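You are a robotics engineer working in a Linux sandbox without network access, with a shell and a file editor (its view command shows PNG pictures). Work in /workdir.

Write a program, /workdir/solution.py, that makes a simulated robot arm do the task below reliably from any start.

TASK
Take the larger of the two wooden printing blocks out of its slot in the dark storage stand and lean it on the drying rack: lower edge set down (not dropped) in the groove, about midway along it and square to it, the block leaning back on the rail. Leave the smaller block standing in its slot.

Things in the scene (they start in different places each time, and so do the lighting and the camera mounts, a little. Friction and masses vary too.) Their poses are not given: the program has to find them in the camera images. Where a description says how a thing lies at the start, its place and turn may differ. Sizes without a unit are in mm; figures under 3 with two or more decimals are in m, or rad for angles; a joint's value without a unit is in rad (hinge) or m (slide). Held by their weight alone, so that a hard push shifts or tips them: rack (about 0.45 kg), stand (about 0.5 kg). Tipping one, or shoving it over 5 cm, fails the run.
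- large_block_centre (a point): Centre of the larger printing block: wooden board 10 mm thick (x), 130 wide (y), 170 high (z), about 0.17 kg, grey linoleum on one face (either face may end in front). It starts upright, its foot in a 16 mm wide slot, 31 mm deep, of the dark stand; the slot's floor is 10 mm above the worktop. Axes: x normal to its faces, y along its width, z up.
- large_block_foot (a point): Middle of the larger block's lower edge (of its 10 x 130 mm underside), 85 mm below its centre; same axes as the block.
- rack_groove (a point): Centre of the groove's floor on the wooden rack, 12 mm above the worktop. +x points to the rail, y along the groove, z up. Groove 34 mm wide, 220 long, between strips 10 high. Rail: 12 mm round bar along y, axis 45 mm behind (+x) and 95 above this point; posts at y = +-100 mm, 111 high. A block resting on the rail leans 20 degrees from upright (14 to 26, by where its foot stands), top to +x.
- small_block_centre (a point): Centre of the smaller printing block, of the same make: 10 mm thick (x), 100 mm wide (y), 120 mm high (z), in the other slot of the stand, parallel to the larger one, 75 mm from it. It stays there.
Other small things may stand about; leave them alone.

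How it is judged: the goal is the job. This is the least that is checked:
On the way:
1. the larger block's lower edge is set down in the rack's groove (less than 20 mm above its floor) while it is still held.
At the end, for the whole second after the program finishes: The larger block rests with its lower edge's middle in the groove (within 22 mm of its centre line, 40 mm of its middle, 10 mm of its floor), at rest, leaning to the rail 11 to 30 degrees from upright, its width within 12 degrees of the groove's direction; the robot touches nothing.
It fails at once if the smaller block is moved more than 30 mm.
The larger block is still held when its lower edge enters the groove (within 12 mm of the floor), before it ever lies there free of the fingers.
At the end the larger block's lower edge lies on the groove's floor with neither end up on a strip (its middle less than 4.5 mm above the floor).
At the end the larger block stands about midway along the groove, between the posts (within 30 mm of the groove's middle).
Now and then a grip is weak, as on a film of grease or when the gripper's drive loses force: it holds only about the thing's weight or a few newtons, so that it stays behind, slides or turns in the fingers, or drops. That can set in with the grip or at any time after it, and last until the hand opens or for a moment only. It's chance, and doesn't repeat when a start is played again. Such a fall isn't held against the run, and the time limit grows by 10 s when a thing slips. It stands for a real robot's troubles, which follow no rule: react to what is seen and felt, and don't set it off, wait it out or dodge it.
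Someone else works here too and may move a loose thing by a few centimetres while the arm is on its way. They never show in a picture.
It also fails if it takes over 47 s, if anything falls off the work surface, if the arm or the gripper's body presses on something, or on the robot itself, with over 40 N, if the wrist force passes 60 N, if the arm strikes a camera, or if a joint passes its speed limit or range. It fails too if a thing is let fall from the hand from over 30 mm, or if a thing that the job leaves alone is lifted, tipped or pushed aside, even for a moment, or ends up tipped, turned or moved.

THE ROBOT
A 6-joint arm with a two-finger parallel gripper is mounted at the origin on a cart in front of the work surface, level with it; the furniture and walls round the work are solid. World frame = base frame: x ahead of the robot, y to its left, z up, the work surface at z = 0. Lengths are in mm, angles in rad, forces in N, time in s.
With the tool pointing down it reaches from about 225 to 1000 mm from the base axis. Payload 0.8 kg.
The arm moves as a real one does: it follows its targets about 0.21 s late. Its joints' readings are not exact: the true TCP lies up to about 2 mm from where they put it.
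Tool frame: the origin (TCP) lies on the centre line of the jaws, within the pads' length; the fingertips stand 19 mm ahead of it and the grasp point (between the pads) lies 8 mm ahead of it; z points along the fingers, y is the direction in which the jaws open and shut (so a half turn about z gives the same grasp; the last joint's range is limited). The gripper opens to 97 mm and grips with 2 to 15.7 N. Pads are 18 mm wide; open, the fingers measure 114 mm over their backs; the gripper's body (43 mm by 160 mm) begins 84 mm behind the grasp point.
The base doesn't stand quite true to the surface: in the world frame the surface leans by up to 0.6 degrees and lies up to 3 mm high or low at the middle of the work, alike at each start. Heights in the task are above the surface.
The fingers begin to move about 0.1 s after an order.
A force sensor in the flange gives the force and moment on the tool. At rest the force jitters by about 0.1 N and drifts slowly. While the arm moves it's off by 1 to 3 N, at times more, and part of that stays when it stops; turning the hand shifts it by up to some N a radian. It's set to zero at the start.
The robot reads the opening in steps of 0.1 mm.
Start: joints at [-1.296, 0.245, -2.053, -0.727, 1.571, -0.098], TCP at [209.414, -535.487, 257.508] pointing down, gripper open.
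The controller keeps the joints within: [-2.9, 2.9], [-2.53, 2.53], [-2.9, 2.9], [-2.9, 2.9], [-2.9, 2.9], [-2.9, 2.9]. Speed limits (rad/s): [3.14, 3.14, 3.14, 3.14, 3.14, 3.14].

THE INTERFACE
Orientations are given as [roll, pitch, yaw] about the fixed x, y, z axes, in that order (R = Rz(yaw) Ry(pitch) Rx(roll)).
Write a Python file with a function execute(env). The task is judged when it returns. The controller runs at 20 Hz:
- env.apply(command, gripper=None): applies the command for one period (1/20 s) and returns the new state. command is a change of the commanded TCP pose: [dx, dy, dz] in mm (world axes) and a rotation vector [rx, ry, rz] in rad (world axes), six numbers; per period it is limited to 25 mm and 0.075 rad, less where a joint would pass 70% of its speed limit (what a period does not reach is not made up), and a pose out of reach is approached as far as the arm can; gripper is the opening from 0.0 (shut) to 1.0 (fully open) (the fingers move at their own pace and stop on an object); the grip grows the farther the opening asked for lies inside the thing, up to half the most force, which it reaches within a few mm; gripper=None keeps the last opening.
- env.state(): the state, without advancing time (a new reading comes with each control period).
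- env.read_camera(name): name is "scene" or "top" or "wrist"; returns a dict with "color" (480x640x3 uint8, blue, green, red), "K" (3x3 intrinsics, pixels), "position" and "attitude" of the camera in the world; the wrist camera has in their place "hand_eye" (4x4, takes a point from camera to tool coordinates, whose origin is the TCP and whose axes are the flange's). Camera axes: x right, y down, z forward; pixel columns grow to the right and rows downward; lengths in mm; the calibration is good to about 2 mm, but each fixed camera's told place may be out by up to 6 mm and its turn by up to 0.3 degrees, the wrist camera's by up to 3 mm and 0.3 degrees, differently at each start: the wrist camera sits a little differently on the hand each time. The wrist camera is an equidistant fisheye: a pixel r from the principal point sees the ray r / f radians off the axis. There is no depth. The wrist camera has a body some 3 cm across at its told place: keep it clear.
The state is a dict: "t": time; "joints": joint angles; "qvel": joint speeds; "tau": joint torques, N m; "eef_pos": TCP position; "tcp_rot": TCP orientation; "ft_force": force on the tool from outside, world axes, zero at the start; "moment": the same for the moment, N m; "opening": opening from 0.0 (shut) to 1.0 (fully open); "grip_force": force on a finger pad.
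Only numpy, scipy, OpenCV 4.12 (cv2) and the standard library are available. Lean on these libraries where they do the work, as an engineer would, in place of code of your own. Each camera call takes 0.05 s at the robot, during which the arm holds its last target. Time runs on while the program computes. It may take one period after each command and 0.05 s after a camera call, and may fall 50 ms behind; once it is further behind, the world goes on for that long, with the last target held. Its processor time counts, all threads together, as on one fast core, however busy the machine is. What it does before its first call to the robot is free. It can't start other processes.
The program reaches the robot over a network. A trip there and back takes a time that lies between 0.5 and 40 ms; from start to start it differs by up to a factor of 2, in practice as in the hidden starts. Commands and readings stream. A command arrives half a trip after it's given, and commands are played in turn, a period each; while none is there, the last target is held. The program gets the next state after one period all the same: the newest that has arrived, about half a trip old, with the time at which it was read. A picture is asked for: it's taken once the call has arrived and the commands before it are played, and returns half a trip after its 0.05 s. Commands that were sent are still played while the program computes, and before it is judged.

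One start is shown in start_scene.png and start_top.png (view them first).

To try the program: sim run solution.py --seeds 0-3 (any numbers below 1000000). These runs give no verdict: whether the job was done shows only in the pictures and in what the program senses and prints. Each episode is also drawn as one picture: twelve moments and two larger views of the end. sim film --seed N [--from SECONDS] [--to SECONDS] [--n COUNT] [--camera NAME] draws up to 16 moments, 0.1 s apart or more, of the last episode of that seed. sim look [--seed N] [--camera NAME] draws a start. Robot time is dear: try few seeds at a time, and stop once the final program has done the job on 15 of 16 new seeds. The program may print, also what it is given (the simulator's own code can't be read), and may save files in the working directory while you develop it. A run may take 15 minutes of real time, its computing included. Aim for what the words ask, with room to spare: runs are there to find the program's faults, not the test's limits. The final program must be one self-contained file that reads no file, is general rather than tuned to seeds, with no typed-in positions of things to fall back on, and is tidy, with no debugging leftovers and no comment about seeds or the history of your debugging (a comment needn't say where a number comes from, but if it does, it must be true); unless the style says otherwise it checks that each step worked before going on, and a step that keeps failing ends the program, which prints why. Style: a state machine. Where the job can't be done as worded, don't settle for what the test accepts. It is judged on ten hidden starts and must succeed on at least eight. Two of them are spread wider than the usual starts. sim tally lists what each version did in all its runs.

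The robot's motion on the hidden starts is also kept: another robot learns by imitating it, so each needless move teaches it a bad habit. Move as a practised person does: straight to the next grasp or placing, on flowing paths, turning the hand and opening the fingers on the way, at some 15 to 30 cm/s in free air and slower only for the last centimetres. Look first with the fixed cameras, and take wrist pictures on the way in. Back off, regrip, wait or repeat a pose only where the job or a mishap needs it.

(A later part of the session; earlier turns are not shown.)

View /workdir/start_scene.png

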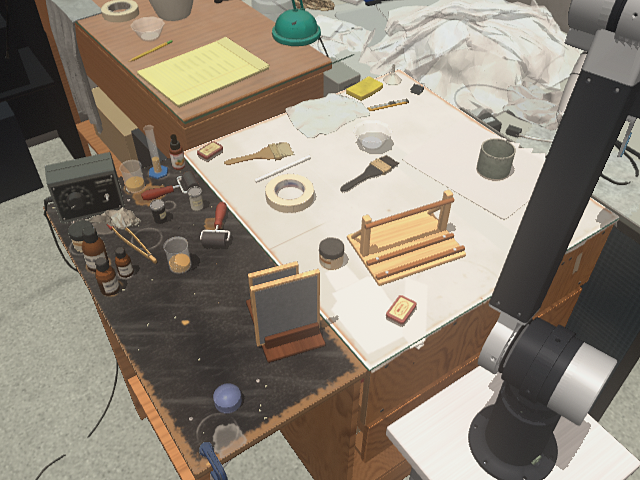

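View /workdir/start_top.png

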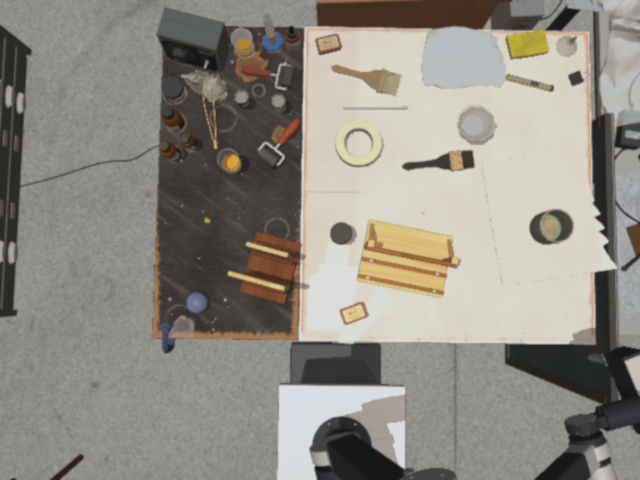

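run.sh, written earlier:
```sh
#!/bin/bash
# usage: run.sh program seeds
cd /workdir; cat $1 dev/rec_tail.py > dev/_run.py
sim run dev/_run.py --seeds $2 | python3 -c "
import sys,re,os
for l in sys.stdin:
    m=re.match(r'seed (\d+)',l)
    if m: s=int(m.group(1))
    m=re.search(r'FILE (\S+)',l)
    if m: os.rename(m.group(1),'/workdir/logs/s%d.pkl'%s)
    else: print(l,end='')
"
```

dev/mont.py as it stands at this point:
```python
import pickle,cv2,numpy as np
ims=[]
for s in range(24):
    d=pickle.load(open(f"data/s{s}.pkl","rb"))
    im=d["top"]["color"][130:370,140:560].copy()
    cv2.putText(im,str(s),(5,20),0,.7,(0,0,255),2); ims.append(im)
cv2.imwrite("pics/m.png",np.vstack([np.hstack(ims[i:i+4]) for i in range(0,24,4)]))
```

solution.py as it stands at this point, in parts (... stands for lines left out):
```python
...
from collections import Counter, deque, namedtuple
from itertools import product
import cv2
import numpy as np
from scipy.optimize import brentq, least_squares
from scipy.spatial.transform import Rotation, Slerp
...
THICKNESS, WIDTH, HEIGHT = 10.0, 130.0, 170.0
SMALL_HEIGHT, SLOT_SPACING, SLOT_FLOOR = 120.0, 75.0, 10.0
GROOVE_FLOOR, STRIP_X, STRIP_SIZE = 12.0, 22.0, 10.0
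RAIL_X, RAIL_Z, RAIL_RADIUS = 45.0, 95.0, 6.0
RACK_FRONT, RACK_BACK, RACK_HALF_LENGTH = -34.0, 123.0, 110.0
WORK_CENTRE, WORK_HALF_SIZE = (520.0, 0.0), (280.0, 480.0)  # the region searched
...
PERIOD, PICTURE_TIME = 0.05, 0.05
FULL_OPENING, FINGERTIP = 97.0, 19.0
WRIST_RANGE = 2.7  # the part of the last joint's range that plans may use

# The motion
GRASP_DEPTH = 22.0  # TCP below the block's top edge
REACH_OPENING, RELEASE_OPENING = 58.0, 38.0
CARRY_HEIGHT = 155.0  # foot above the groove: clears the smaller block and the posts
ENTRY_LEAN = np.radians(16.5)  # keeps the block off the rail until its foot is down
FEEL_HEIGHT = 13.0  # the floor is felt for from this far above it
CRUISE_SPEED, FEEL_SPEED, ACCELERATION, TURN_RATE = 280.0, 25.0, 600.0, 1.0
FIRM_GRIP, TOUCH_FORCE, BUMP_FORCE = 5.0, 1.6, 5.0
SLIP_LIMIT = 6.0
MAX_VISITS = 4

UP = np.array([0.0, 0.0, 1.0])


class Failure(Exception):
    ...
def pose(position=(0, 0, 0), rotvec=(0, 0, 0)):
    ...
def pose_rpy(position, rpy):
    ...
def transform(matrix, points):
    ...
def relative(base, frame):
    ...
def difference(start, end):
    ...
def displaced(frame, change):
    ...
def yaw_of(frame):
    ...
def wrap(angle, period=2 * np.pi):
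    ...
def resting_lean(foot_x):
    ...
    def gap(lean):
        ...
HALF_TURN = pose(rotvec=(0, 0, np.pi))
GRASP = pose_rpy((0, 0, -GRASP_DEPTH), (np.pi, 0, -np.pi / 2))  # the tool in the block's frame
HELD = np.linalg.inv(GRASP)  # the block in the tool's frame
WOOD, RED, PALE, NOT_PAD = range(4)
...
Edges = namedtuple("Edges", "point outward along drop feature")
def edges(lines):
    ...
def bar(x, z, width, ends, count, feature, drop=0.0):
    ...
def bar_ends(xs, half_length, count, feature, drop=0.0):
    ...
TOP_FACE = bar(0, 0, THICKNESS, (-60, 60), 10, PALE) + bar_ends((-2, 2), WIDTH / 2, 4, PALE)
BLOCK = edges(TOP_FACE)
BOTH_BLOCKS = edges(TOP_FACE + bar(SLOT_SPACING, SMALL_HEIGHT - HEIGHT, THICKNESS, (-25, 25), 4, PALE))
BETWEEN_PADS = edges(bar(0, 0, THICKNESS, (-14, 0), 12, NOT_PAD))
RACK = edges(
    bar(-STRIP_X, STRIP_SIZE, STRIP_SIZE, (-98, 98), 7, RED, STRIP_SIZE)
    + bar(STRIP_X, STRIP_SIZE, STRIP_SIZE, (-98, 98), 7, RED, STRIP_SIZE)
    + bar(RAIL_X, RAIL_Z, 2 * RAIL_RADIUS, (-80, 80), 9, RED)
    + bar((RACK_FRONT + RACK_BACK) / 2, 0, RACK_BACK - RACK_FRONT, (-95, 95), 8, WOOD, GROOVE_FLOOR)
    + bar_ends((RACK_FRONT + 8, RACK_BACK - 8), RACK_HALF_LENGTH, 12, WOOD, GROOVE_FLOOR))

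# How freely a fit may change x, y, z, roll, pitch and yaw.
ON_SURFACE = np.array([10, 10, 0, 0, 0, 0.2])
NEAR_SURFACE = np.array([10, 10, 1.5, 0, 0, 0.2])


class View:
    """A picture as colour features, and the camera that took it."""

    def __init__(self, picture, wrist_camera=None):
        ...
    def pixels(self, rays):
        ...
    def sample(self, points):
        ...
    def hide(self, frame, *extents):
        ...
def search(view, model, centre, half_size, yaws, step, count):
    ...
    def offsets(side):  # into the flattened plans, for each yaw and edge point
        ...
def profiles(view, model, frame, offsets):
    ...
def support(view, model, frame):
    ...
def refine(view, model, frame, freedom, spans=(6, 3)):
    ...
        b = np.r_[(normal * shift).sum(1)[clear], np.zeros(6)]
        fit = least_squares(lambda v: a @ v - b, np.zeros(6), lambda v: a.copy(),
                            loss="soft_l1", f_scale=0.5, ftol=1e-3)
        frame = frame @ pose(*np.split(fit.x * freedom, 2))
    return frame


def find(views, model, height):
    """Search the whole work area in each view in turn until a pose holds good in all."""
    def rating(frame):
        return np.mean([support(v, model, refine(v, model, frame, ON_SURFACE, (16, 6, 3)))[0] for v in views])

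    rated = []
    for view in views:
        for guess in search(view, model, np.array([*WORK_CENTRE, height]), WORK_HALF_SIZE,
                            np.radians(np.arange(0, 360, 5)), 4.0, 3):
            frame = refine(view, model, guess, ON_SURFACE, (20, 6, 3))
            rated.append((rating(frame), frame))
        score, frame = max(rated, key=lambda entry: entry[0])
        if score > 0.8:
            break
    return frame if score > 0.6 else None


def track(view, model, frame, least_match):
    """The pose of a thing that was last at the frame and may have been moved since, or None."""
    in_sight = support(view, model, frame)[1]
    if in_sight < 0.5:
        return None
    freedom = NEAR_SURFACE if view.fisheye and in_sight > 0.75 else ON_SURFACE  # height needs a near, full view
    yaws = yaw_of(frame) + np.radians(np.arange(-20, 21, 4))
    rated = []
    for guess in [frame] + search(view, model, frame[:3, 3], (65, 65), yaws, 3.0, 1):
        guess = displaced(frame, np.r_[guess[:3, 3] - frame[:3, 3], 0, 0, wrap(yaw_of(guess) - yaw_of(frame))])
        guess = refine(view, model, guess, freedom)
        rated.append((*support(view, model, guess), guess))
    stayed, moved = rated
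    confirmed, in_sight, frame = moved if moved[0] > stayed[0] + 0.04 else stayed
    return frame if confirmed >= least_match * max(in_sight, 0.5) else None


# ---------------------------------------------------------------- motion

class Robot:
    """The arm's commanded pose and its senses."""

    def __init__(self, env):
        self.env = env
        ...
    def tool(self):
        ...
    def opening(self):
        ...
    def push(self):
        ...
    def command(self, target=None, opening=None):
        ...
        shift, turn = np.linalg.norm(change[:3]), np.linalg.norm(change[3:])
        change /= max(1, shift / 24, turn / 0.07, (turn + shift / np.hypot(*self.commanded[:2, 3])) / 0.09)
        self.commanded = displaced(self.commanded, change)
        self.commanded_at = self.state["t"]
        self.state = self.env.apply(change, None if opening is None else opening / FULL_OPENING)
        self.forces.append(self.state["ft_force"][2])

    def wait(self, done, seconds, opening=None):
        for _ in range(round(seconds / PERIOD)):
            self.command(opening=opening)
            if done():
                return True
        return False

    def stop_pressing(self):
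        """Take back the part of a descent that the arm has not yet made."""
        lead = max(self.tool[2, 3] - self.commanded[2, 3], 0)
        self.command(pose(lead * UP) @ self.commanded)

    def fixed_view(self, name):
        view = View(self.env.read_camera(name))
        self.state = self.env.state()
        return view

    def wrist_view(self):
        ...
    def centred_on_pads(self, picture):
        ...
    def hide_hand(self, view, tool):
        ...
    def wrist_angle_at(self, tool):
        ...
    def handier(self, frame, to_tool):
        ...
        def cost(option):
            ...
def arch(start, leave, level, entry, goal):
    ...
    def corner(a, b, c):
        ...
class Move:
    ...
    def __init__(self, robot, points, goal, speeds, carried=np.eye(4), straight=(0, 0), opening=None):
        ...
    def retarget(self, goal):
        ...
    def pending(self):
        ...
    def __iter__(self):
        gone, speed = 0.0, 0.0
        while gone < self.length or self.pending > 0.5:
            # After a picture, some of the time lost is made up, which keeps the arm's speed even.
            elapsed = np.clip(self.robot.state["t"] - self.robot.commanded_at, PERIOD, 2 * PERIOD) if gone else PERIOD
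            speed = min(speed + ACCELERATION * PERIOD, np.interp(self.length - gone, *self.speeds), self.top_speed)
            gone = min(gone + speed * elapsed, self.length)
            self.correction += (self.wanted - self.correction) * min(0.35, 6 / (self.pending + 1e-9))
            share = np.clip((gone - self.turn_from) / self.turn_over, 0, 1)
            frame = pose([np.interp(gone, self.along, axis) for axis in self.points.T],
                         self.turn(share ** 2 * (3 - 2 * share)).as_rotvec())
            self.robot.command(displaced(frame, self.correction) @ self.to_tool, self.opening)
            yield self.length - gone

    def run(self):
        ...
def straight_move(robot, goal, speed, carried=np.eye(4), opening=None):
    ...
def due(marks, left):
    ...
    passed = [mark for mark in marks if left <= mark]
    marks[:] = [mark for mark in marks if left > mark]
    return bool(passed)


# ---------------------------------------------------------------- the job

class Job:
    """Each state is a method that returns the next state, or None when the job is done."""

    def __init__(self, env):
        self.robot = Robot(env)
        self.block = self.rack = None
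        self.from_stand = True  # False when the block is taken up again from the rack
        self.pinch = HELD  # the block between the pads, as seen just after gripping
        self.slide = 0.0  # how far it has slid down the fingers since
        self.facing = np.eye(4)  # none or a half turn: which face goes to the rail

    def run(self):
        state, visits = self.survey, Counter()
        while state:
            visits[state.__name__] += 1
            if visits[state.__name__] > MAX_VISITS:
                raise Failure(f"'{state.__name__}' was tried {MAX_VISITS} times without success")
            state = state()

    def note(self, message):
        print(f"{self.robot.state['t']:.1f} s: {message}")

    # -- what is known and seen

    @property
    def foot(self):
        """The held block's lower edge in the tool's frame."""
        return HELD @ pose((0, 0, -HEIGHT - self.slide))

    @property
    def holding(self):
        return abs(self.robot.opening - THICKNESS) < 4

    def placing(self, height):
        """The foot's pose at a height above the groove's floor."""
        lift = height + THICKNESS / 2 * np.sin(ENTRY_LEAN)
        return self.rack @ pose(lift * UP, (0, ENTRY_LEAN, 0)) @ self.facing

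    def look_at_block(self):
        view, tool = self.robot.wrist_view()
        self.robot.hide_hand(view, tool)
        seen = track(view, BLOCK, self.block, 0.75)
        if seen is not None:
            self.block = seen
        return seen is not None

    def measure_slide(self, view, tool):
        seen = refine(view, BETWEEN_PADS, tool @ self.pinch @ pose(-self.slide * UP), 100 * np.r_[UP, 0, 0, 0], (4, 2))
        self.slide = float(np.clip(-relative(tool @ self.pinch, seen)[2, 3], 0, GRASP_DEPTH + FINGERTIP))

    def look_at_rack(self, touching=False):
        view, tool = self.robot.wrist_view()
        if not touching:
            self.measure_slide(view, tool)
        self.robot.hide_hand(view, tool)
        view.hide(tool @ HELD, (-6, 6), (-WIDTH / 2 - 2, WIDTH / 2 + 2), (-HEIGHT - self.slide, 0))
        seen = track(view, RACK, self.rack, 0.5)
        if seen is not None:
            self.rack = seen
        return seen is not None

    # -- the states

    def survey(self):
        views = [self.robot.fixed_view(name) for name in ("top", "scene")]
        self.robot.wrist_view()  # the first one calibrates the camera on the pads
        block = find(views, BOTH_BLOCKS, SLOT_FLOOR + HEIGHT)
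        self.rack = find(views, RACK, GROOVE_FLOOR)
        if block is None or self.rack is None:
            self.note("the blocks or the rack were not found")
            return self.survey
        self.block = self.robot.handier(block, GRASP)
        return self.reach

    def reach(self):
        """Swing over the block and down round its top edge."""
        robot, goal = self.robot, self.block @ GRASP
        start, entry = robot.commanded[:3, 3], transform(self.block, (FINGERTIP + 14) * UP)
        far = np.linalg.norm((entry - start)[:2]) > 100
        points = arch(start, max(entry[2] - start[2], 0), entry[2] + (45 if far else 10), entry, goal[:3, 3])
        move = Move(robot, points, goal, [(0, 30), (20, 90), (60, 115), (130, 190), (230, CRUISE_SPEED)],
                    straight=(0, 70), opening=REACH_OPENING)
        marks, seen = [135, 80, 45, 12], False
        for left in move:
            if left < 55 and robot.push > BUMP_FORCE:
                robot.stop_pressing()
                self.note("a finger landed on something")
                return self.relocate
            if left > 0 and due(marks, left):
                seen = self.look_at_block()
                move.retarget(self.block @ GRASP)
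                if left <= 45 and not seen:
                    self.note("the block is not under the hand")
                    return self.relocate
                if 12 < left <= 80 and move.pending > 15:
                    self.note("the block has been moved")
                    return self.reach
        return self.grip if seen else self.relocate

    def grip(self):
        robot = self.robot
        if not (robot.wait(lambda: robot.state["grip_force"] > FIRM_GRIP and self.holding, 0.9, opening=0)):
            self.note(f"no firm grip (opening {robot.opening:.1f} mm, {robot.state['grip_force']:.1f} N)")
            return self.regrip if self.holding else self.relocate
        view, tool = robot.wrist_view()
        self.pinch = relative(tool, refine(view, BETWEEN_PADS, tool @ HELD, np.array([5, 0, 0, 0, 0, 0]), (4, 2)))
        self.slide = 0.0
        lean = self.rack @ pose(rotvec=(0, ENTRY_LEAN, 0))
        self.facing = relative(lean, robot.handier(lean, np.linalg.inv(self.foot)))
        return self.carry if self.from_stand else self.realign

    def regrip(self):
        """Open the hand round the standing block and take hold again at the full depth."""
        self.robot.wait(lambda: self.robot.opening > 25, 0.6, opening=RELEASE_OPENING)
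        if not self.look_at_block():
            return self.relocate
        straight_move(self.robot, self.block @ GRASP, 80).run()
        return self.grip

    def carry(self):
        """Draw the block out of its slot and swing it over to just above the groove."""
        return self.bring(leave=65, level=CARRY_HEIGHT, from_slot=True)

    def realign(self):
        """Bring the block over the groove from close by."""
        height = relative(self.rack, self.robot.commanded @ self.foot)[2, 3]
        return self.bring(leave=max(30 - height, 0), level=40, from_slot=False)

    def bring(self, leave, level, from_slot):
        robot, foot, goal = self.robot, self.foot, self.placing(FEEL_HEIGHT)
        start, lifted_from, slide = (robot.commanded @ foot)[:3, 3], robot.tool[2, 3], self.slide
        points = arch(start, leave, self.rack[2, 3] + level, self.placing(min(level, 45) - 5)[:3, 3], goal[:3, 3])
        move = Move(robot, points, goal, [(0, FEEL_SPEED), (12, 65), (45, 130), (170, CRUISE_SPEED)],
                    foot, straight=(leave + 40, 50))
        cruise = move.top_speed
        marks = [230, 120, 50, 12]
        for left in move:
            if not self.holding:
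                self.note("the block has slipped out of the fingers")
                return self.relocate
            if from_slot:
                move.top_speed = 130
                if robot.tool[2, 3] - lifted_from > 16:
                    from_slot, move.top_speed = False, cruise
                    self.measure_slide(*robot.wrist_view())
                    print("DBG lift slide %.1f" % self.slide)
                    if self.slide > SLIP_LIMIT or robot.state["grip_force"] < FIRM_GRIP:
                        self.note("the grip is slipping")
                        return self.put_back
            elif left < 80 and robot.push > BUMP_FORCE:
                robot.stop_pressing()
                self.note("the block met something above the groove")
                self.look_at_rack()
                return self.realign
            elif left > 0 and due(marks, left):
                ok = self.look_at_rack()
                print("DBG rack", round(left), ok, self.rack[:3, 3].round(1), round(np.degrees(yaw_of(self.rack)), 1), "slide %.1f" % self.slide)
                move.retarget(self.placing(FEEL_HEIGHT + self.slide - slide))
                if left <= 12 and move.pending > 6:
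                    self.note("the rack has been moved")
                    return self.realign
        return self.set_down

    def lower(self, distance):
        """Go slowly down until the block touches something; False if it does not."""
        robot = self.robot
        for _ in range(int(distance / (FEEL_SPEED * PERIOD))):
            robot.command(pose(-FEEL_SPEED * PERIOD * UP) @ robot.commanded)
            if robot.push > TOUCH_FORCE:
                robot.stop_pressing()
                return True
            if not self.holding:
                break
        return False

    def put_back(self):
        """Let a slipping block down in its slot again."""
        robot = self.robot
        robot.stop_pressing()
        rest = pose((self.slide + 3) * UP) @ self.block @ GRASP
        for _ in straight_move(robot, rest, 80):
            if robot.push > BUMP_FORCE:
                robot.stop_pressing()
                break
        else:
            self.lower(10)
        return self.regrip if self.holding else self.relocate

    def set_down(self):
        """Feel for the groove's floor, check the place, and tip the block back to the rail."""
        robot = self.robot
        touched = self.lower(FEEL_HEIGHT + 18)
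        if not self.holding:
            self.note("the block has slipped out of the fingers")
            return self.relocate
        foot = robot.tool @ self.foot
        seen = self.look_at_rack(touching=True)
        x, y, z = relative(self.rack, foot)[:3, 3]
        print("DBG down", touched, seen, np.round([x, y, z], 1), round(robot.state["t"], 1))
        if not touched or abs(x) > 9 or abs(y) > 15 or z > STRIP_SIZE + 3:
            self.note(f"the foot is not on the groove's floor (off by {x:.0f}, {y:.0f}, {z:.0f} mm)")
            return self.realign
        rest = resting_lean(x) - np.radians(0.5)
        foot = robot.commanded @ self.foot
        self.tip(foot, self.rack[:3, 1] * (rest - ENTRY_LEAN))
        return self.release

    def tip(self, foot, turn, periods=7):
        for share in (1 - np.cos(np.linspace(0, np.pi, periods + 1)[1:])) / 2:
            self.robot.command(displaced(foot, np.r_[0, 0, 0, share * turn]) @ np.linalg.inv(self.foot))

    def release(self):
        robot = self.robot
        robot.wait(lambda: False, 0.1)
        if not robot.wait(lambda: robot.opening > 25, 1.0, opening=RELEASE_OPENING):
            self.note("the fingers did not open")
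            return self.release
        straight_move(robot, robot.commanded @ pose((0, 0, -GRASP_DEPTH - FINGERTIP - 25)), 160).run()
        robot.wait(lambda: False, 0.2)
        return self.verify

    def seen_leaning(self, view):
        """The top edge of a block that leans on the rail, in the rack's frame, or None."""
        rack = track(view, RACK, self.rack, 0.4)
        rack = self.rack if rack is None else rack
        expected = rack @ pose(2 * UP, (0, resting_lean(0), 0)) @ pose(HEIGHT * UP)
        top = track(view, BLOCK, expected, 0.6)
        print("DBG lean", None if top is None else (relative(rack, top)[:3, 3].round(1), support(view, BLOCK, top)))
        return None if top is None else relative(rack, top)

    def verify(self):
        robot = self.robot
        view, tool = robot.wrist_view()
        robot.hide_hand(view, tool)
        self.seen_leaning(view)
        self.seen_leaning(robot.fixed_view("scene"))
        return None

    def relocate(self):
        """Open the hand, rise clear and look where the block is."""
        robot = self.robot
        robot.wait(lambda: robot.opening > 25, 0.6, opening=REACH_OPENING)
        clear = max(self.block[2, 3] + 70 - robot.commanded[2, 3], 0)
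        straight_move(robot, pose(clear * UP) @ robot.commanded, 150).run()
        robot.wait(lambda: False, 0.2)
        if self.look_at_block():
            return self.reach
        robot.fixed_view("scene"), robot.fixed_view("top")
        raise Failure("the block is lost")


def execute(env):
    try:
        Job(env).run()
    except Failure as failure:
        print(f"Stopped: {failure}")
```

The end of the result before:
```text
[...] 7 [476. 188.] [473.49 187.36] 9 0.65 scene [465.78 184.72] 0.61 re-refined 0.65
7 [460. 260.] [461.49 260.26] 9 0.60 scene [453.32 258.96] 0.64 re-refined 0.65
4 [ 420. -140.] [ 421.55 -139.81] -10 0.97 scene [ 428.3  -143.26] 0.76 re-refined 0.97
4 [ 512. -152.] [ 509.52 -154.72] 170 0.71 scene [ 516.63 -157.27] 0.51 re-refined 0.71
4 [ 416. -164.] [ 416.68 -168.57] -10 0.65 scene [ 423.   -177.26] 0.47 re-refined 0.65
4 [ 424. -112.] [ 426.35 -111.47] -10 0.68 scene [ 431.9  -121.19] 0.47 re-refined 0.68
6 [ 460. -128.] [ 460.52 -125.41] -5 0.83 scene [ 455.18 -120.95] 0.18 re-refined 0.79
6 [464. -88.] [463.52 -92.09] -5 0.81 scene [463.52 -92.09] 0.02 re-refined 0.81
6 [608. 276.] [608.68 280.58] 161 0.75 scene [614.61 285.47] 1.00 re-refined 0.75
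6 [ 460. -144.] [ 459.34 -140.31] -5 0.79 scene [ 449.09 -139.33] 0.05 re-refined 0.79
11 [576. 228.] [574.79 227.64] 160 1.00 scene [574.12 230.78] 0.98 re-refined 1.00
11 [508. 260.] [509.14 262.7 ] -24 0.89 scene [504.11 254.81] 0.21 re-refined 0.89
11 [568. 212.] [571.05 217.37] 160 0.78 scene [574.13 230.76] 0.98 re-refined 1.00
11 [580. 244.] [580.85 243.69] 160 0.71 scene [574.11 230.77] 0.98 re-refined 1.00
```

```bash
cd /workdir; python3 - <<'E'
s=open("solution.py").read()
def rep(a,b):
    global s
    assert s.count(a)==1,a
    s=s.replace(a,b)
def between(a,b,new):
    global s
    i=s.index(a); j=s.index(b,i)
    s=s[:i]+new+s[j:]
rep("ON_SURFACE = np.array([10, 10, 0, 0, 0, 0.2])\nNEAR_SURFACE = np.array([10, 10, 1.5, 0, 0, 0.2])",
"LEVEL = np.array([10, 10, 0, 0, 0, 0.2])\nACROSS = np.array([10, 0, 0, 0, 0, 0])\nLENGTHWISE = np.array([0, 0, 100, 0, 0, 0])")
between("def find(","# ---------------------------------------------------------------- motion",'''def find(views, model, height):
    """Search the whole work area in each view in turn for a pose that the other view bears out."""
    rated = [(0.0, None)]
    for view, other in (views, views[::-1]):
        for guess in search(view, model, np.array([*WORK_CENTRE, height]), WORK_HALF_SIZE,
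                            np.radians(np.arange(0, 360, 5)), 4.0, 4):
            frame = refine(view, model, guess, LEVEL)
            there = refine(other, model, frame, LEVEL, (16, 6, 3))  # the cameras disagree by a centimetre
            rated.append(((support(view, model, frame)[0] + support(other, model, there)[0]) / 2, frame))
        score, frame = max(rated, key=lambda entry: entry[0])
        if score > 0.75:
            break
    return frame if score > 0.5 else None


def track(view, model, frame, least_match, least_in_sight=0.45):
    """The pose of a thing that was last at the frame and may have been moved since, or None."""
    def fitted(guess):
        guess = refine(view, model, guess, LEVEL)
        return (*support(view, model, guess), guess)

    if support(view, model, frame)[1] < least_in_sight:
        return None
    confirmed, in_sight, best = fitted(frame)
    if confirmed < 0.92 * in_sight:
        yaws = yaw_of(frame) + np.radians(np.arange(-24, 25, 4))
        for guess in search(view, model, frame[:3, 3], (65, 65), yaws, 3.0, 1):
            moved = fitted(displaced(frame, np.r_[(guess - frame)[:3, 3], wrap(yaw_of(guess) - yaw_of(frame)) * UP]))
            if moved[0] > confirmed + 0.04:
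                confirmed, in_sight, best = moved
    return best if confirmed >= least_match * max(in_sight, 0.5) else None


''')
rep("ENTRY_LEAN = np.radians(16.5)","ENTRY_LEAN = np.radians(16)")
rep("SLIP_LIMIT = 6.0","SLIP_LIMIT = 4.0")
rep('''    def stop_pressing(self):
        """Take back the part of a descent that the arm has not yet made."""
        lead = max(self.tool[2, 3] - self.commanded[2, 3], 0)
        self.command(pose(lead * UP) @ self.commanded)
''','''    def halt(self):
        """Take back the part of a rise or descent that the arm has not yet made."""
        self.command(pose((self.tool[2, 3] - self.commanded[2, 3]) * UP) @ self.commanded)

    def lower(self, distance):
        """Go slowly down until something is touched; False if nothing is."""
        for _ in range(int(distance / (FEEL_SPEED * PERIOD))):
            self.command(pose(-FEEL_SPEED * PERIOD * UP) @ self.commanded)
            if self.push > TOUCH_FORCE:
                self.halt()
                return True
        return False

    def open(self, opening):
        if not self.wait(1.0, lambda: self.opening > 0.7 * opening, opening):
            raise Failure("the fingers do not open")
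''')
rep("def wait(self, done, seconds, opening=None):","def wait(self, seconds, done=lambda: False, opening=None):")
rep('''            speed = min(speed + ACCELERATION * PERIOD, np.interp(self.length - gone, *self.speeds), self.top_speed)
''','''            speed = min(speed + ACCELERATION * PERIOD, np.interp(self.length - gone, *self.speeds), self.top_speed)
            if self.length - gone < 70:  # close to the goal, a large correction comes first
                speed *= np.clip((14 - self.pending) / 8, 0, 1)
''')
between("class Job:","def execute(",'''class Job:
    """Each state is a method that returns the next state, or None when the job is done."""

    def __init__(self, env):
        self.robot = Robot(env)
        self.block = self.rack = None
        self.on_rack = False  # whether the block is to be taken from the rack, after a mishap
        self.slot = None  # the block's upright pose in the stand, once it has been gripped there
        self.slant = 0.0  # how far its top has since leant over in the slot
        self.pinch = HELD  # the block between the pads, as seen just after gripping
        self.slide = 0.0  # how far it has slid down the fingers since
        self.facing = np.eye(4)  # no turn or a half turn: which face goes to the rail

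    def run(self):
        state, visits = self.survey, Counter()
        while state:
            visits[state.__name__] += 1
            if visits[state.__name__] > MAX_VISITS:
                raise Failure(f"'{state.__name__}' was tried {MAX_VISITS} times without success")
            state = state()

    def mishap(self, message, next_state):
        print(f"{self.robot.state['t']:.1f} s: {message}")
        return next_state

    # -- what is known and seen

    @property
    def foot(self):
        """The held block's lower edge in the tool's frame."""
        return HELD @ pose(-(HEIGHT + self.slide) * UP)

    @property
    def holding(self):
        return abs(self.robot.opening - THICKNESS) < 4

    @property
    def firm(self):
        return self.holding and self.robot.state["grip_force"] > FIRM_GRIP

    def placing(self, height):
        """The foot's pose at a height above the groove's floor."""
        return self.rack @ pose((height + THICKNESS / 2 * np.sin(ENTRY_LEAN)) * UP, (0, ENTRY_LEAN, 0)) @ self.facing

    def open_view(self):
        view, tool = self.robot.wrist_view()
        self.robot.hide_hand(view, tool)
        return view

    def follow_block(self, view, least_in_sight=0.45):
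        seen = track(view, BLOCK, self.block, 0.55 if self.on_rack else 0.75, least_in_sight)
        print("DBG block", None if seen is None else (seen[:3, 3].round(1), round(np.degrees(yaw_of(seen)), 1), np.round(support(view, BLOCK, seen), 2)))
        if seen is None:
            return False
        if self.slot is not None and not self.on_rack:
            # A block that was let go may lean in its slot.  Closing the fingers over the slot rights it.
            across, along = relative(self.slot, seen)[:2, 3]
            if abs(across) < 36:
                seen, self.slant = self.slot @ pose((0, along, 0)), abs(across)
        self.block = seen
        return True

    def measure_slide(self, view, tool):
        gripped = tool @ self.pinch
        seen = refine(view, BETWEEN_PADS, gripped @ pose(-self.slide * UP), LENGTHWISE, (4, 2))
        self.slide = np.clip(-relative(gripped, seen)[2, 3], 0, GRASP_DEPTH + FINGERTIP)

    def follow_rack(self, view, tool):
        self.robot.hide_hand(view, tool)
        view.hide(tool @ HELD, (-6, 6), (-WIDTH / 2 - 2, WIDTH / 2 + 2), (-HEIGHT - self.slide, 0))
        seen = track(view, RACK, self.rack, 0.5)
        print("DBG rack", None if seen is None else (seen[:3, 3].round(1), round(np.degrees(yaw_of(seen)), 1), np.round(support(view, RACK, seen), 2)), "slide %.1f" % self.slide)
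        if seen is not None:
            self.rack = seen
        return seen is not None

    def leaning_block(self, view):
        """The top edge, in the rack's frame, of a block seen leaning on the rail; else None."""
        rack = track(view, RACK, self.rack, 0.4)
        rack = self.rack if rack is None else rack
        expected = pose(2 * UP, (0, resting_lean(0), 0)) @ pose(HEIGHT * UP)
        seen = track(view, BLOCK, rack @ expected, 0.55)
        print("DBG lean", None if seen is None else (relative(expected, relative(rack, seen))[:3, 3].round(1), np.round(support(view, BLOCK, seen), 2)))
        if seen is None:
            return None
        top = relative(rack, seen)
        if view.fisheye:
            self.rack = rack
        return top if abs(relative(expected, top)[0, 3]) < 12 else None

    # -- the states of the job

    def survey(self):
        views = [self.robot.fixed_view(name) for name in ("top", "scene")]
        self.robot.wrist_view()  # the first one calibrates the camera on the pads
        self.rack = find(views, RACK, GROOVE_FLOOR)
        if self.rack is None:
            return self.mishap("the rack was not found", self.survey)
        views[0].hide(self.rack, (RACK_FRONT, RACK_BACK), (-RACK_HALF_LENGTH, RACK_HALF_LENGTH), (0, STRIP_SIZE))
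        block = find(views, BOTH_BLOCKS, SLOT_FLOOR + HEIGHT)
        if block is None:
            return self.mishap("the blocks were not found", self.survey)
        self.block = self.robot.handier(block, GRASP)
        return self.reach

    def reach(self):
        """Swing over the block and down round its top edge."""
        robot, goal = self.robot, self.block @ GRASP
        start, entry = robot.commanded[:3, 3], transform(self.block, (FINGERTIP + 14) * UP)
        level = entry[2] + min(0.25 * np.linalg.norm((entry - start)[:2]), 70)
        move = Move(robot, arch(start, max(entry[2] - start[2], 0), level, entry, goal[:3, 3]), goal,
                    [(0, 35), (20, 90), (60, 125), (130, 200), (210, CRUISE_SPEED)], straight=(0, 80),
                    opening=min(REACH_OPENING + 2 * self.slant, FULL_OPENING))
        marks, seen = [105, 60, 15], False
        for left in move:
            if left < 50 and robot.push > BUMP_FORCE:
                robot.halt()
                return self.mishap("a finger landed on something", self.relocate)
            if due(marks, left):
                seen = self.follow_block(self.open_view(), 0.95 if left > 60 else 0.45)
                move.retarget(self.block @ GRASP)
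                if left <= 60 and not seen or left <= 15 and move.pending > 20:
                    robot.halt()
                    return self.mishap("the block is not under the hand", self.relocate)
        return self.grip

    def grip(self):
        robot = self.robot
        if not robot.wait(1.0, lambda: self.firm, opening=0):
            return self.mishap(f"no firm grip ({robot.opening:.1f} mm, {robot.state['grip_force']:.1f} N)",
                               self.regrip if self.holding else self.relocate)
        view, tool = robot.wrist_view()
        self.pinch = relative(tool, refine(view, BETWEEN_PADS, tool @ HELD, ACROSS, (4, 2)))
        self.slide = self.slant = 0.0
        leaning = self.rack @ pose(rotvec=(0, ENTRY_LEAN, 0))
        self.facing = relative(leaning, robot.handier(leaning, np.linalg.inv(self.foot)))
        if self.on_rack:
            return self.realign
        self.slot = self.block
        return self.carry

    def carry(self):
        """Draw the block out of its slot and swing it over to just above the groove."""
        return self.bring(leave=55, level=CARRY_HEIGHT, in_slot=True)

    def bring(self, leave, level, in_slot):
        robot, foot, goal = self.robot, self.foot, self.placing(FEEL_HEIGHT)
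        start, lifted_from, slide = (robot.commanded @ foot)[:3, 3], robot.tool[2, 3], self.slide
        points = arch(start, leave, self.rack[2, 3] + level, self.placing(min(level, 45))[:3, 3], goal[:3, 3])
        move = Move(robot, points, goal, [(0, FEEL_SPEED), (12, 65), (45, 130), (170, CRUISE_SPEED)],
                    foot, straight=(leave + 40, 50))
        cruise, marks, seen = move.top_speed, [190, 70, 14], False
        for left in move:
            if not self.holding:
                return self.mishap("the block has slipped out of the fingers", self.relocate)
            if in_slot:  # slowly at first, so that a poor grip shows while the slot still holds the foot
                move.top_speed = 75
                if robot.tool[2, 3] - lifted_from > 7:
                    in_slot, move.top_speed = False, cruise
                    self.measure_slide(*robot.wrist_view())
                    print("DBG lift slide %.1f" % self.slide, robot.tool[2, 3] - lifted_from, robot.commanded[2, 3] - lifted_from)
                    if self.slide > SLIP_LIMIT or not self.firm:
                        return self.mishap("the grip is slipping", self.put_back)
            elif left < 60 and robot.push > BUMP_FORCE:
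                robot.halt()
                self.follow_rack(*robot.wrist_view())
                return self.mishap("the block met something above the groove", self.realign)
            elif due(marks, left):
                view, tool = robot.wrist_view()
                self.measure_slide(view, tool)
                seen |= self.follow_rack(view, tool)
                move.retarget(self.placing(0) @ pose((self.slide - slide) * UP) + np.pad(FEEL_HEIGHT * UP[:, None], ((0, 1), (3, 0))))
                if left <= 70 and not seen:
                    return self.mishap("the rack is not under the block", self.find_rack)
        return self.set_down

    def set_down(self):
        """Feel for the groove's floor, check the place, and tip the block back to the rail."""
        robot = self.robot
        touched = robot.lower(FEEL_HEIGHT + 18)
        if not self.holding:
            return self.mishap("the block has slipped out of the fingers", self.relocate)
        foot = robot.tool @ self.foot
        self.follow_rack(*robot.wrist_view())
        x, y, z = relative(self.rack, foot)[:3, 3]
        print("DBG down", touched, np.round([x, y, z], 1), round(robot.state["t"], 1))
        if not touched or abs(x) > 9 or abs(y) > 15:
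            return self.mishap(f"the foot is not on the groove's floor (off by {x:.0f}, {y:.0f}, {z:.0f} mm)",
                               self.realign)
        foot, turn = robot.commanded @ self.foot, self.rack[:3, 1] * (resting_lean(x) - 0.01 - ENTRY_LEAN)
        for share in (1 - np.cos(np.linspace(0, np.pi, 8)[1:])) / 2:
            robot.command(displaced(foot, np.r_[0, 0, 0, share * turn]) @ np.linalg.inv(self.foot))
        robot.wait(0.1)
        return self.release

    def release(self):
        robot = self.robot
        robot.open(RELEASE_OPENING)
        straight_move(robot, robot.commanded @ pose(-(GRASP_DEPTH + FINGERTIP + 25) * UP), 160).run()
        robot.wait(0.15)
        return self.verify

    def verify(self):
        self.leaning_block(self.open_view())
        self.leaning_block(self.robot.fixed_view("scene"))
        return None

    # -- the states for mishaps

    def put_back(self):
        """Let a slipping block down in its slot again."""
        self.robot.halt()
        self.robot.lower(self.robot.commanded[2, 3] - (self.slot @ GRASP)[2, 3] + 2)
        return self.regrip

    def regrip(self):
        """Open the hand round the standing block and go down to the full depth again."""
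        self.robot.open(RELEASE_OPENING)
        if not self.follow_block(self.open_view()):
            return self.mishap("the block is not between the fingers", self.relocate)
        straight_move(self.robot, self.block @ GRASP, 80).run()
        return self.grip

    def realign(self):
        """Bring the held block over the groove from close by."""
        height = relative(self.rack, self.robot.commanded @ self.foot)[2, 3]
        return self.bring(leave=max(30 - height, 0), level=35, in_slot=False)

    def find_rack(self):
        """Look for the rack with the fixed cameras when the wrist camera has lost it."""
        rack = find([self.robot.fixed_view(name) for name in ("scene", "top")], RACK, GROOVE_FLOOR)
        if rack is None:
            return self.mishap("the rack was not found", self.find_rack)
        self.rack = rack
        return self.bring(leave=0, level=CARRY_HEIGHT, in_slot=False)

    def relocate(self):
        """Open the hand, rise clear, and look for the block in the stand and on the rack."""
        robot = self.robot
        robot.open(REACH_OPENING)
        rise = max(SLOT_FLOOR + HEIGHT + 80 - robot.commanded[2, 3], 0)
        straight_move(robot, pose(rise * UP) @ robot.commanded, 160).run()
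        robot.wait(0.2)
        if self.slot is not None:
            self.block = self.slot
        for look in (self.open_view, lambda: robot.fixed_view("scene"), lambda: robot.fixed_view("top")):
            view, self.on_rack = look(), False
            if self.follow_block(view):
                return self.reach
            top = self.leaning_block(view) if self.slot is not None else None
            if top is not None:
                self.block, self.on_rack = robot.handier(self.rack @ top, GRASP), True
                return self.reach
        raise Failure("the block stands neither in the stand nor on the rack, and lying down it is too wide to grip")


''')
rep('''                move.retarget(self.placing(0) @ pose((self.slide - slide) * UP) + np.pad(FEEL_HEIGHT * UP[:, None], ((0, 1), (3, 0))))''','''                move.retarget(self.placing(FEEL_HEIGHT) @ pose((self.slide - slide) * UP))''')
open("solution.py","w").write(s)
E
cat > dev/t6.py <<'E'
import pickle,time,sys
sys.path.insert(0,".")
from solution import *
np.set_printoptions(precision=0,suppress=True)
for s in range(24):
    d=pickle.load(open(f"data/s{s}.pkl","rb")); t=time.process_time()
    V=[View(d["top"]),View(d["scene"])]
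    k=find(V,RACK,12); V[0].hide(k, (RACK_FRONT, RACK_BACK), (-RACK_HALF_LENGTH, RACK_HALF_LENGTH), (0, STRIP_SIZE)); b=find(V,BOTH_BLOCKS,180)
    t=time.process_time()-t
    k2=find(V[::-1],RACK,12);b2=find(V[::-1],BOTH_BLOCKS,180)
    print(s,b[:2,3],round(np.degrees(yaw_of(b))),k[:2,3],round(np.degrees(yaw_of(k))),"%.2f"%t,(b2-b)[:2,3],None if k2 is None else (k2-k)[:2,3])
E
python3 dev/t6.py; dev/run.sh solution.py 4-9
```

```text
0 [473. 206.] -14 [ 437. -162.] 6 0.56 [-13.  -1.] None
1 [ 524. -240.] -156 [443. 233.] -2 0.46 [ 5. -4.] None
2 [552. 142.] 164 [ 509. -189.] -13 0.45 [-12.   9.] None
3 [ 490. -237.] 16 [495.  95.] -10 0.42 [4. 3.] None
4 [556. 159.] 150 [ 422. -140.] -10 0.34 [2. 1.] None
5 [ 343. -242.] -1 [478. 228.] -13 0.70 [ 8. -4.] None
6 [609. 281.] 161 [ 433. -127.] -5 0.56 [6. 5.] None
7 [ 469. -112.] -20 [469. 216.] 9 0.54 [-9.  2.] None
8 [552. 134.] -10 [ 482. -146.] -4 0.39 [ 9. -1.] None
9 [ 617. -213.] 172 [513. 206.] 12 0.58 [-9.  1.] None
10 [489. 177.] 169 [ 465. -254.] 10 0.62 [-0.  2.] None
11 [575. 228.] 160 [ 357. -216.] -11 0.57 [-1.  3.] None
12 [ 506. -126.] 13 [446. 286.] -11 0.64 [ 2. -9.] None
13 [ 474. -176.] 16 [432. 239.] -14 0.50 [-5. -5.] None
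14 [ 413. -161.] 21 [521. 313.] 6 0.39 [ 2. -0.] None
15 [444. 233.] 168 [ 431. -122.] -4 0.38 [-6. -3.] None
16 [ 347. -273.] -35 [391. 278.] 10 0.51 [ 1. 13.] None
17 [444. 208.] 3 [ 463. -209.] 3 0.70 [7. 4.] None
18 [ 550. -131.] -179 [399. 180.] 2 0.44 [-5. -6.] None
19 [ 512. -168.] 169 [440. 229.] 1 0.69 [-9. -4.] None
20 [ 475. -168.] -12 [422. 182.] 14 0.59 [ 2. -1.] None
21 [586. 262.] -7 [440. -85.] -11 0.41 [ 1. -7.] None
22 [ 455. -126.] -164 [540. 280.] 9 0.40 [-10.   7.] None
23 [661. 194.] 180 [ 516. -112.] -8 0.40 [-5.  5.] None
seed 4: ran (12.35 s, 0.28 s of it while the program computed)
  peaks (forces smoothed over 0.04 s; joint_speed as a share of its limit): {'wrist_N': 13.74, 'joint_speed': 0.36}
  printed:
    DBG block (array([569.5, 168.4, 180. ]), np.float64(-30.4), array([0.93, 1.  ]))
    DBG block (array([562.6, 157. , 180. ]), np.float64(-30.1), array([0.99, 1.  ]))
    DBG block (array([563. , 157.4, 180. ]), np.float64(-30.1), array([0.81, 1.  ]))
    DBG lift slide 2.3 18.883052211522056 33.32277238714195
    DBG rack (array([ 428.1, -144.6,   12. ]), np.float64(-9.5), array([0.64, 0.83])) slide 2.7
    DBG rack (array([ 429.1, -142.5,   12. ]), np.float64(-9.4), array([0.51, 0.78])) slide 2.0
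    DBG rack (array([ 428.7, -142.2,   12. ]), np.float64(-9.8), array([0.51, 0.66])) slide 2.1
    DBG rack (array([ 428.2, -143.1,   12. ]), np.float64(-10.1), array([0.43, 0.52])) slide 2.1
    DBG down True [ 2.  -0.2  1.6] 9.3
    DBG lean (array([-0.1, -5.3, -0.5]), array([0.61, 1.  ]))
    DBG lean (array([-3.4,  2.5,  0. ]), array([0.73, 1.  ]))
seed 5: ran (11.34 s, 0.23 s of it while the program computed)
  peaks (forces smoothed over 0.04 s; joint_speed as a share of its limit): {'wrist_N': 13.5, 'joint_speed': 0.3}
  printed:
    DBG block (array([ 344.6, -245.1,  180. ]), np.float64(-1.3), array([1., 1.]))
    DBG block (array([ 344. , -246.4,  180. ]), np.float64(-1.3), array([1., 1.]))
    DBG block (array([ 343.7, -246.2,  180. ]), np.float64(-1.6), array([0.86, 1.  ]))
    DBG lift slide 0.9 15.30073184502865 29.44649054479345
    DBG rack (array([481.5, 225.5,  12. ]), np.float64(-14.0), array([0.55, 0.69])) slide 0.9
    DBG rack (array([480.1, 224. ,  12. ]), np.float64(-13.2), array([0.53, 0.78])) slide 0.6
    DBG rack (array([480. , 222.7,  12. ]), np.float64(-13.7), array([0.5 , 0.66])) slide 0.6
    DBG rack (array([479.5, 222.8,  12. ]), np.float64(-14.0), array([0.37, 0.52])) slide 0.6
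    DBG down True [ 1.8  0.7 -2. ] 8.2
    DBG lean (array([ 4.6, -0.1,  2. ]), array([0.71, 1.  ]))
    DBG lean (array([-7.6,  0.7, -2. ]), array([0.71, 1.  ]))
seed 6: ran (13.22 s, 0.3 s of it while the program computed)
  peaks (forces smoothed over 0.04 s; joint_speed as a share of its limit): {'wrist_N': 16.57, 'joint_speed': 0.31}
  printed:
    DBG block (array([610.9, 282.6, 180. ]), np.float64(-18.7), array([0.87, 1.  ]))
    DBG block (array([610.8, 282.7, 180. ]), np.float64(-18.7), array([0.89, 1.  ]))
    DBG block (array([610.3, 282.5, 180. ]), np.float64(-18.9), array([0.98, 1.  ]))
    DBG lift slide 0.0 18.89875344689173 33.25380611941685
    DBG rack (array([ 431.3, -125.9,   12. ]), np.float64(-5.1), array([0.61, 0.71])) slide 0.9
    DBG rack (array([ 432.2, -123.4,   12. ]), np.float64(-5.4), array([0.54, 0.78])) slide 0.9
    DBG rack (array([ 433. , -123.3,   12. ]), np.float64(-5.7), array([0.51, 0.67])) slide 0.7
    DBG rack (array([ 432.2, -122.9,   12. ]), np.float64(-5.7), array([0.4 , 0.52])) slide 0.7
    DBG down True [ 3.3 -1.7  3.4] 10.1
    DBG lean (array([-0.5,  0.3,  0. ]), array([0.62, 1.  ]))
    DBG lean (array([-0.8,  1.1,  0. ]), array([0.82, 1.  ]))
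seed 7: ran (11.55 s, 0.18 s of it while the program computed)
  peaks (forces smoothed over 0.04 s; joint_speed as a share of its limit): {'wrist_N': 14.25, 'joint_speed': 0.37}
  printed:
    DBG block (array([ 466.7, -113.4,  180. ]), np.float64(-19.3), array([0.99, 1.  ]))
    DBG block (array([ 466.9, -113.4,  180. ]), np.float64(-19.3), array([0.97, 1.  ]))
    DBG block (array([ 466.6, -112.9,  180. ]), np.float64(-19.7), array([0.93, 1.  ]))
    DBG lift slide 0.0 15.541950211946386 29.491818219738605
    DBG rack None slide 0.6
    DBG rack (array([469.8, 214.8,  12. ]), np.float64(8.4), array([0.53, 0.78])) slide 0.6
    DBG rack (array([469.2, 215.2,  12. ]), np.float64(8.3), array([0.49, 0.67])) slide 0.7
    DBG rack (array([469.6, 215. ,  12. ]), np.float64(8.0), array([0.47, 0.58])) slide 0.7
    DBG down True [ 1.7 -0.  -1.6] 8.5
    DBG lean (array([-0.1,  0.8,  0. ]), array([0.83, 1.  ]))
    DBG lean (array([-5.5,  3.4,  0. ]), array([0.83, 1.  ]))
seed 8: ran (12.32 s, 0.12 s of it while the program computed)
  peaks (forces smoothed over 0.04 s; joint_speed as a share of its limit): {'wrist_N': 14.92, 'joint_speed': 0.3}; upsets: ['rack was moved 16 mm at 7.8 s']
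  printed:
    DBG block (array([553.9, 136.2, 180. ]), np.float64(-10.8), array([0.99, 1.  ]))
    DBG block (array([553.5, 135.9, 180. ]), np.float64(-10.6), array([0.97, 1.  ]))
    DBG block (array([553.2, 136.4, 180. ]), np.float64(-10.6), array([0.81, 0.86]))
    DBG lift slide 1.3 18.890381215942057 33.285341961367266
    DBG rack (array([ 481.7, -144.3,   12. ]), np.float64(-4.2), array([0.67, 0.7 ])) slide 2.3
    DBG rack (array([ 481.8, -143. ,   12. ]), np.float64(-4.8), array([0.53, 0.78])) slide 2.4
    DBG rack (array([ 491.7, -129.9,   12. ]), np.float64(-4.5), array([0.53, 0.74])) slide 2.2
    DBG rack (array([ 492. , -129.4,   12. ]), np.float64(-5.0), array([0.47, 0.56])) slide 2.2
    DBG down True [ 2.3 -1.6  1.3] 9.2
    DBG lean (array([-0.8,  0.6,  0. ]), array([0.76, 1.  ]))
    DBG lean (array([-2.6,  2.7,  0. ]), array([0.58, 1.  ]))
seed 9: ran (12.37 s, 0.57 s of it while the program computed)
  peaks (forces smoothed over 0.04 s; joint_speed as a share of its limit): {'wrist_N': 3.11, 'joint_speed': 0.29}; upsets: ['rack was moved 22 mm at 7.6 s']
  printed:
    DBG block None
    DBG block (array([ 612.2, -216.8,  180. ]), np.float64(-8.8), array([0.89, 1.  ]))
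    DBG block (array([ 611. , -216.2,  180. ]), np.float64(-8.9), array([0.88, 1.  ]))
    DBG lift slide 0.0 18.994526294946866 33.254936250328
    DBG rack None slide 0.0
    DBG rack (array([507.9, 202.4,  12. ]), np.float64(11.8), array([0.49, 0.73])) slide 0.0
    DBG rack (array([501.7, 180.8,  12. ]), np.float64(11.2), array([0.61, 0.72])) slide 0.0
    DBG rack (array([502.1, 180.6,  12. ]), np.float64(10.9), array([0.41, 0.55])) slide 0.0
    DBG down True [ 0.5 -0.1 -1.2] 9.2
    DBG lean (array([ 6.1, -0.3, -0. ]), array([0.72, 1.  ]))
    DBG lean (array([-4.1,  4.4,  0. ]), array([0.78, 1.  ]))
seed 4 drawn, picture: /workdir/pics/film_40_4.png
seed 5 drawn, picture: /workdir/pics/film_40_5.png
seed 6 drawn, picture: /workdir/pics/film_40_6.png
seed 7 drawn, picture: /workdir/pics/film_40_7.png
seed 8 drawn, picture: /workdir/pics/film_40_8.png
seed 9 drawn, picture: /workdir/pics/film_40_9.png
6 run
```

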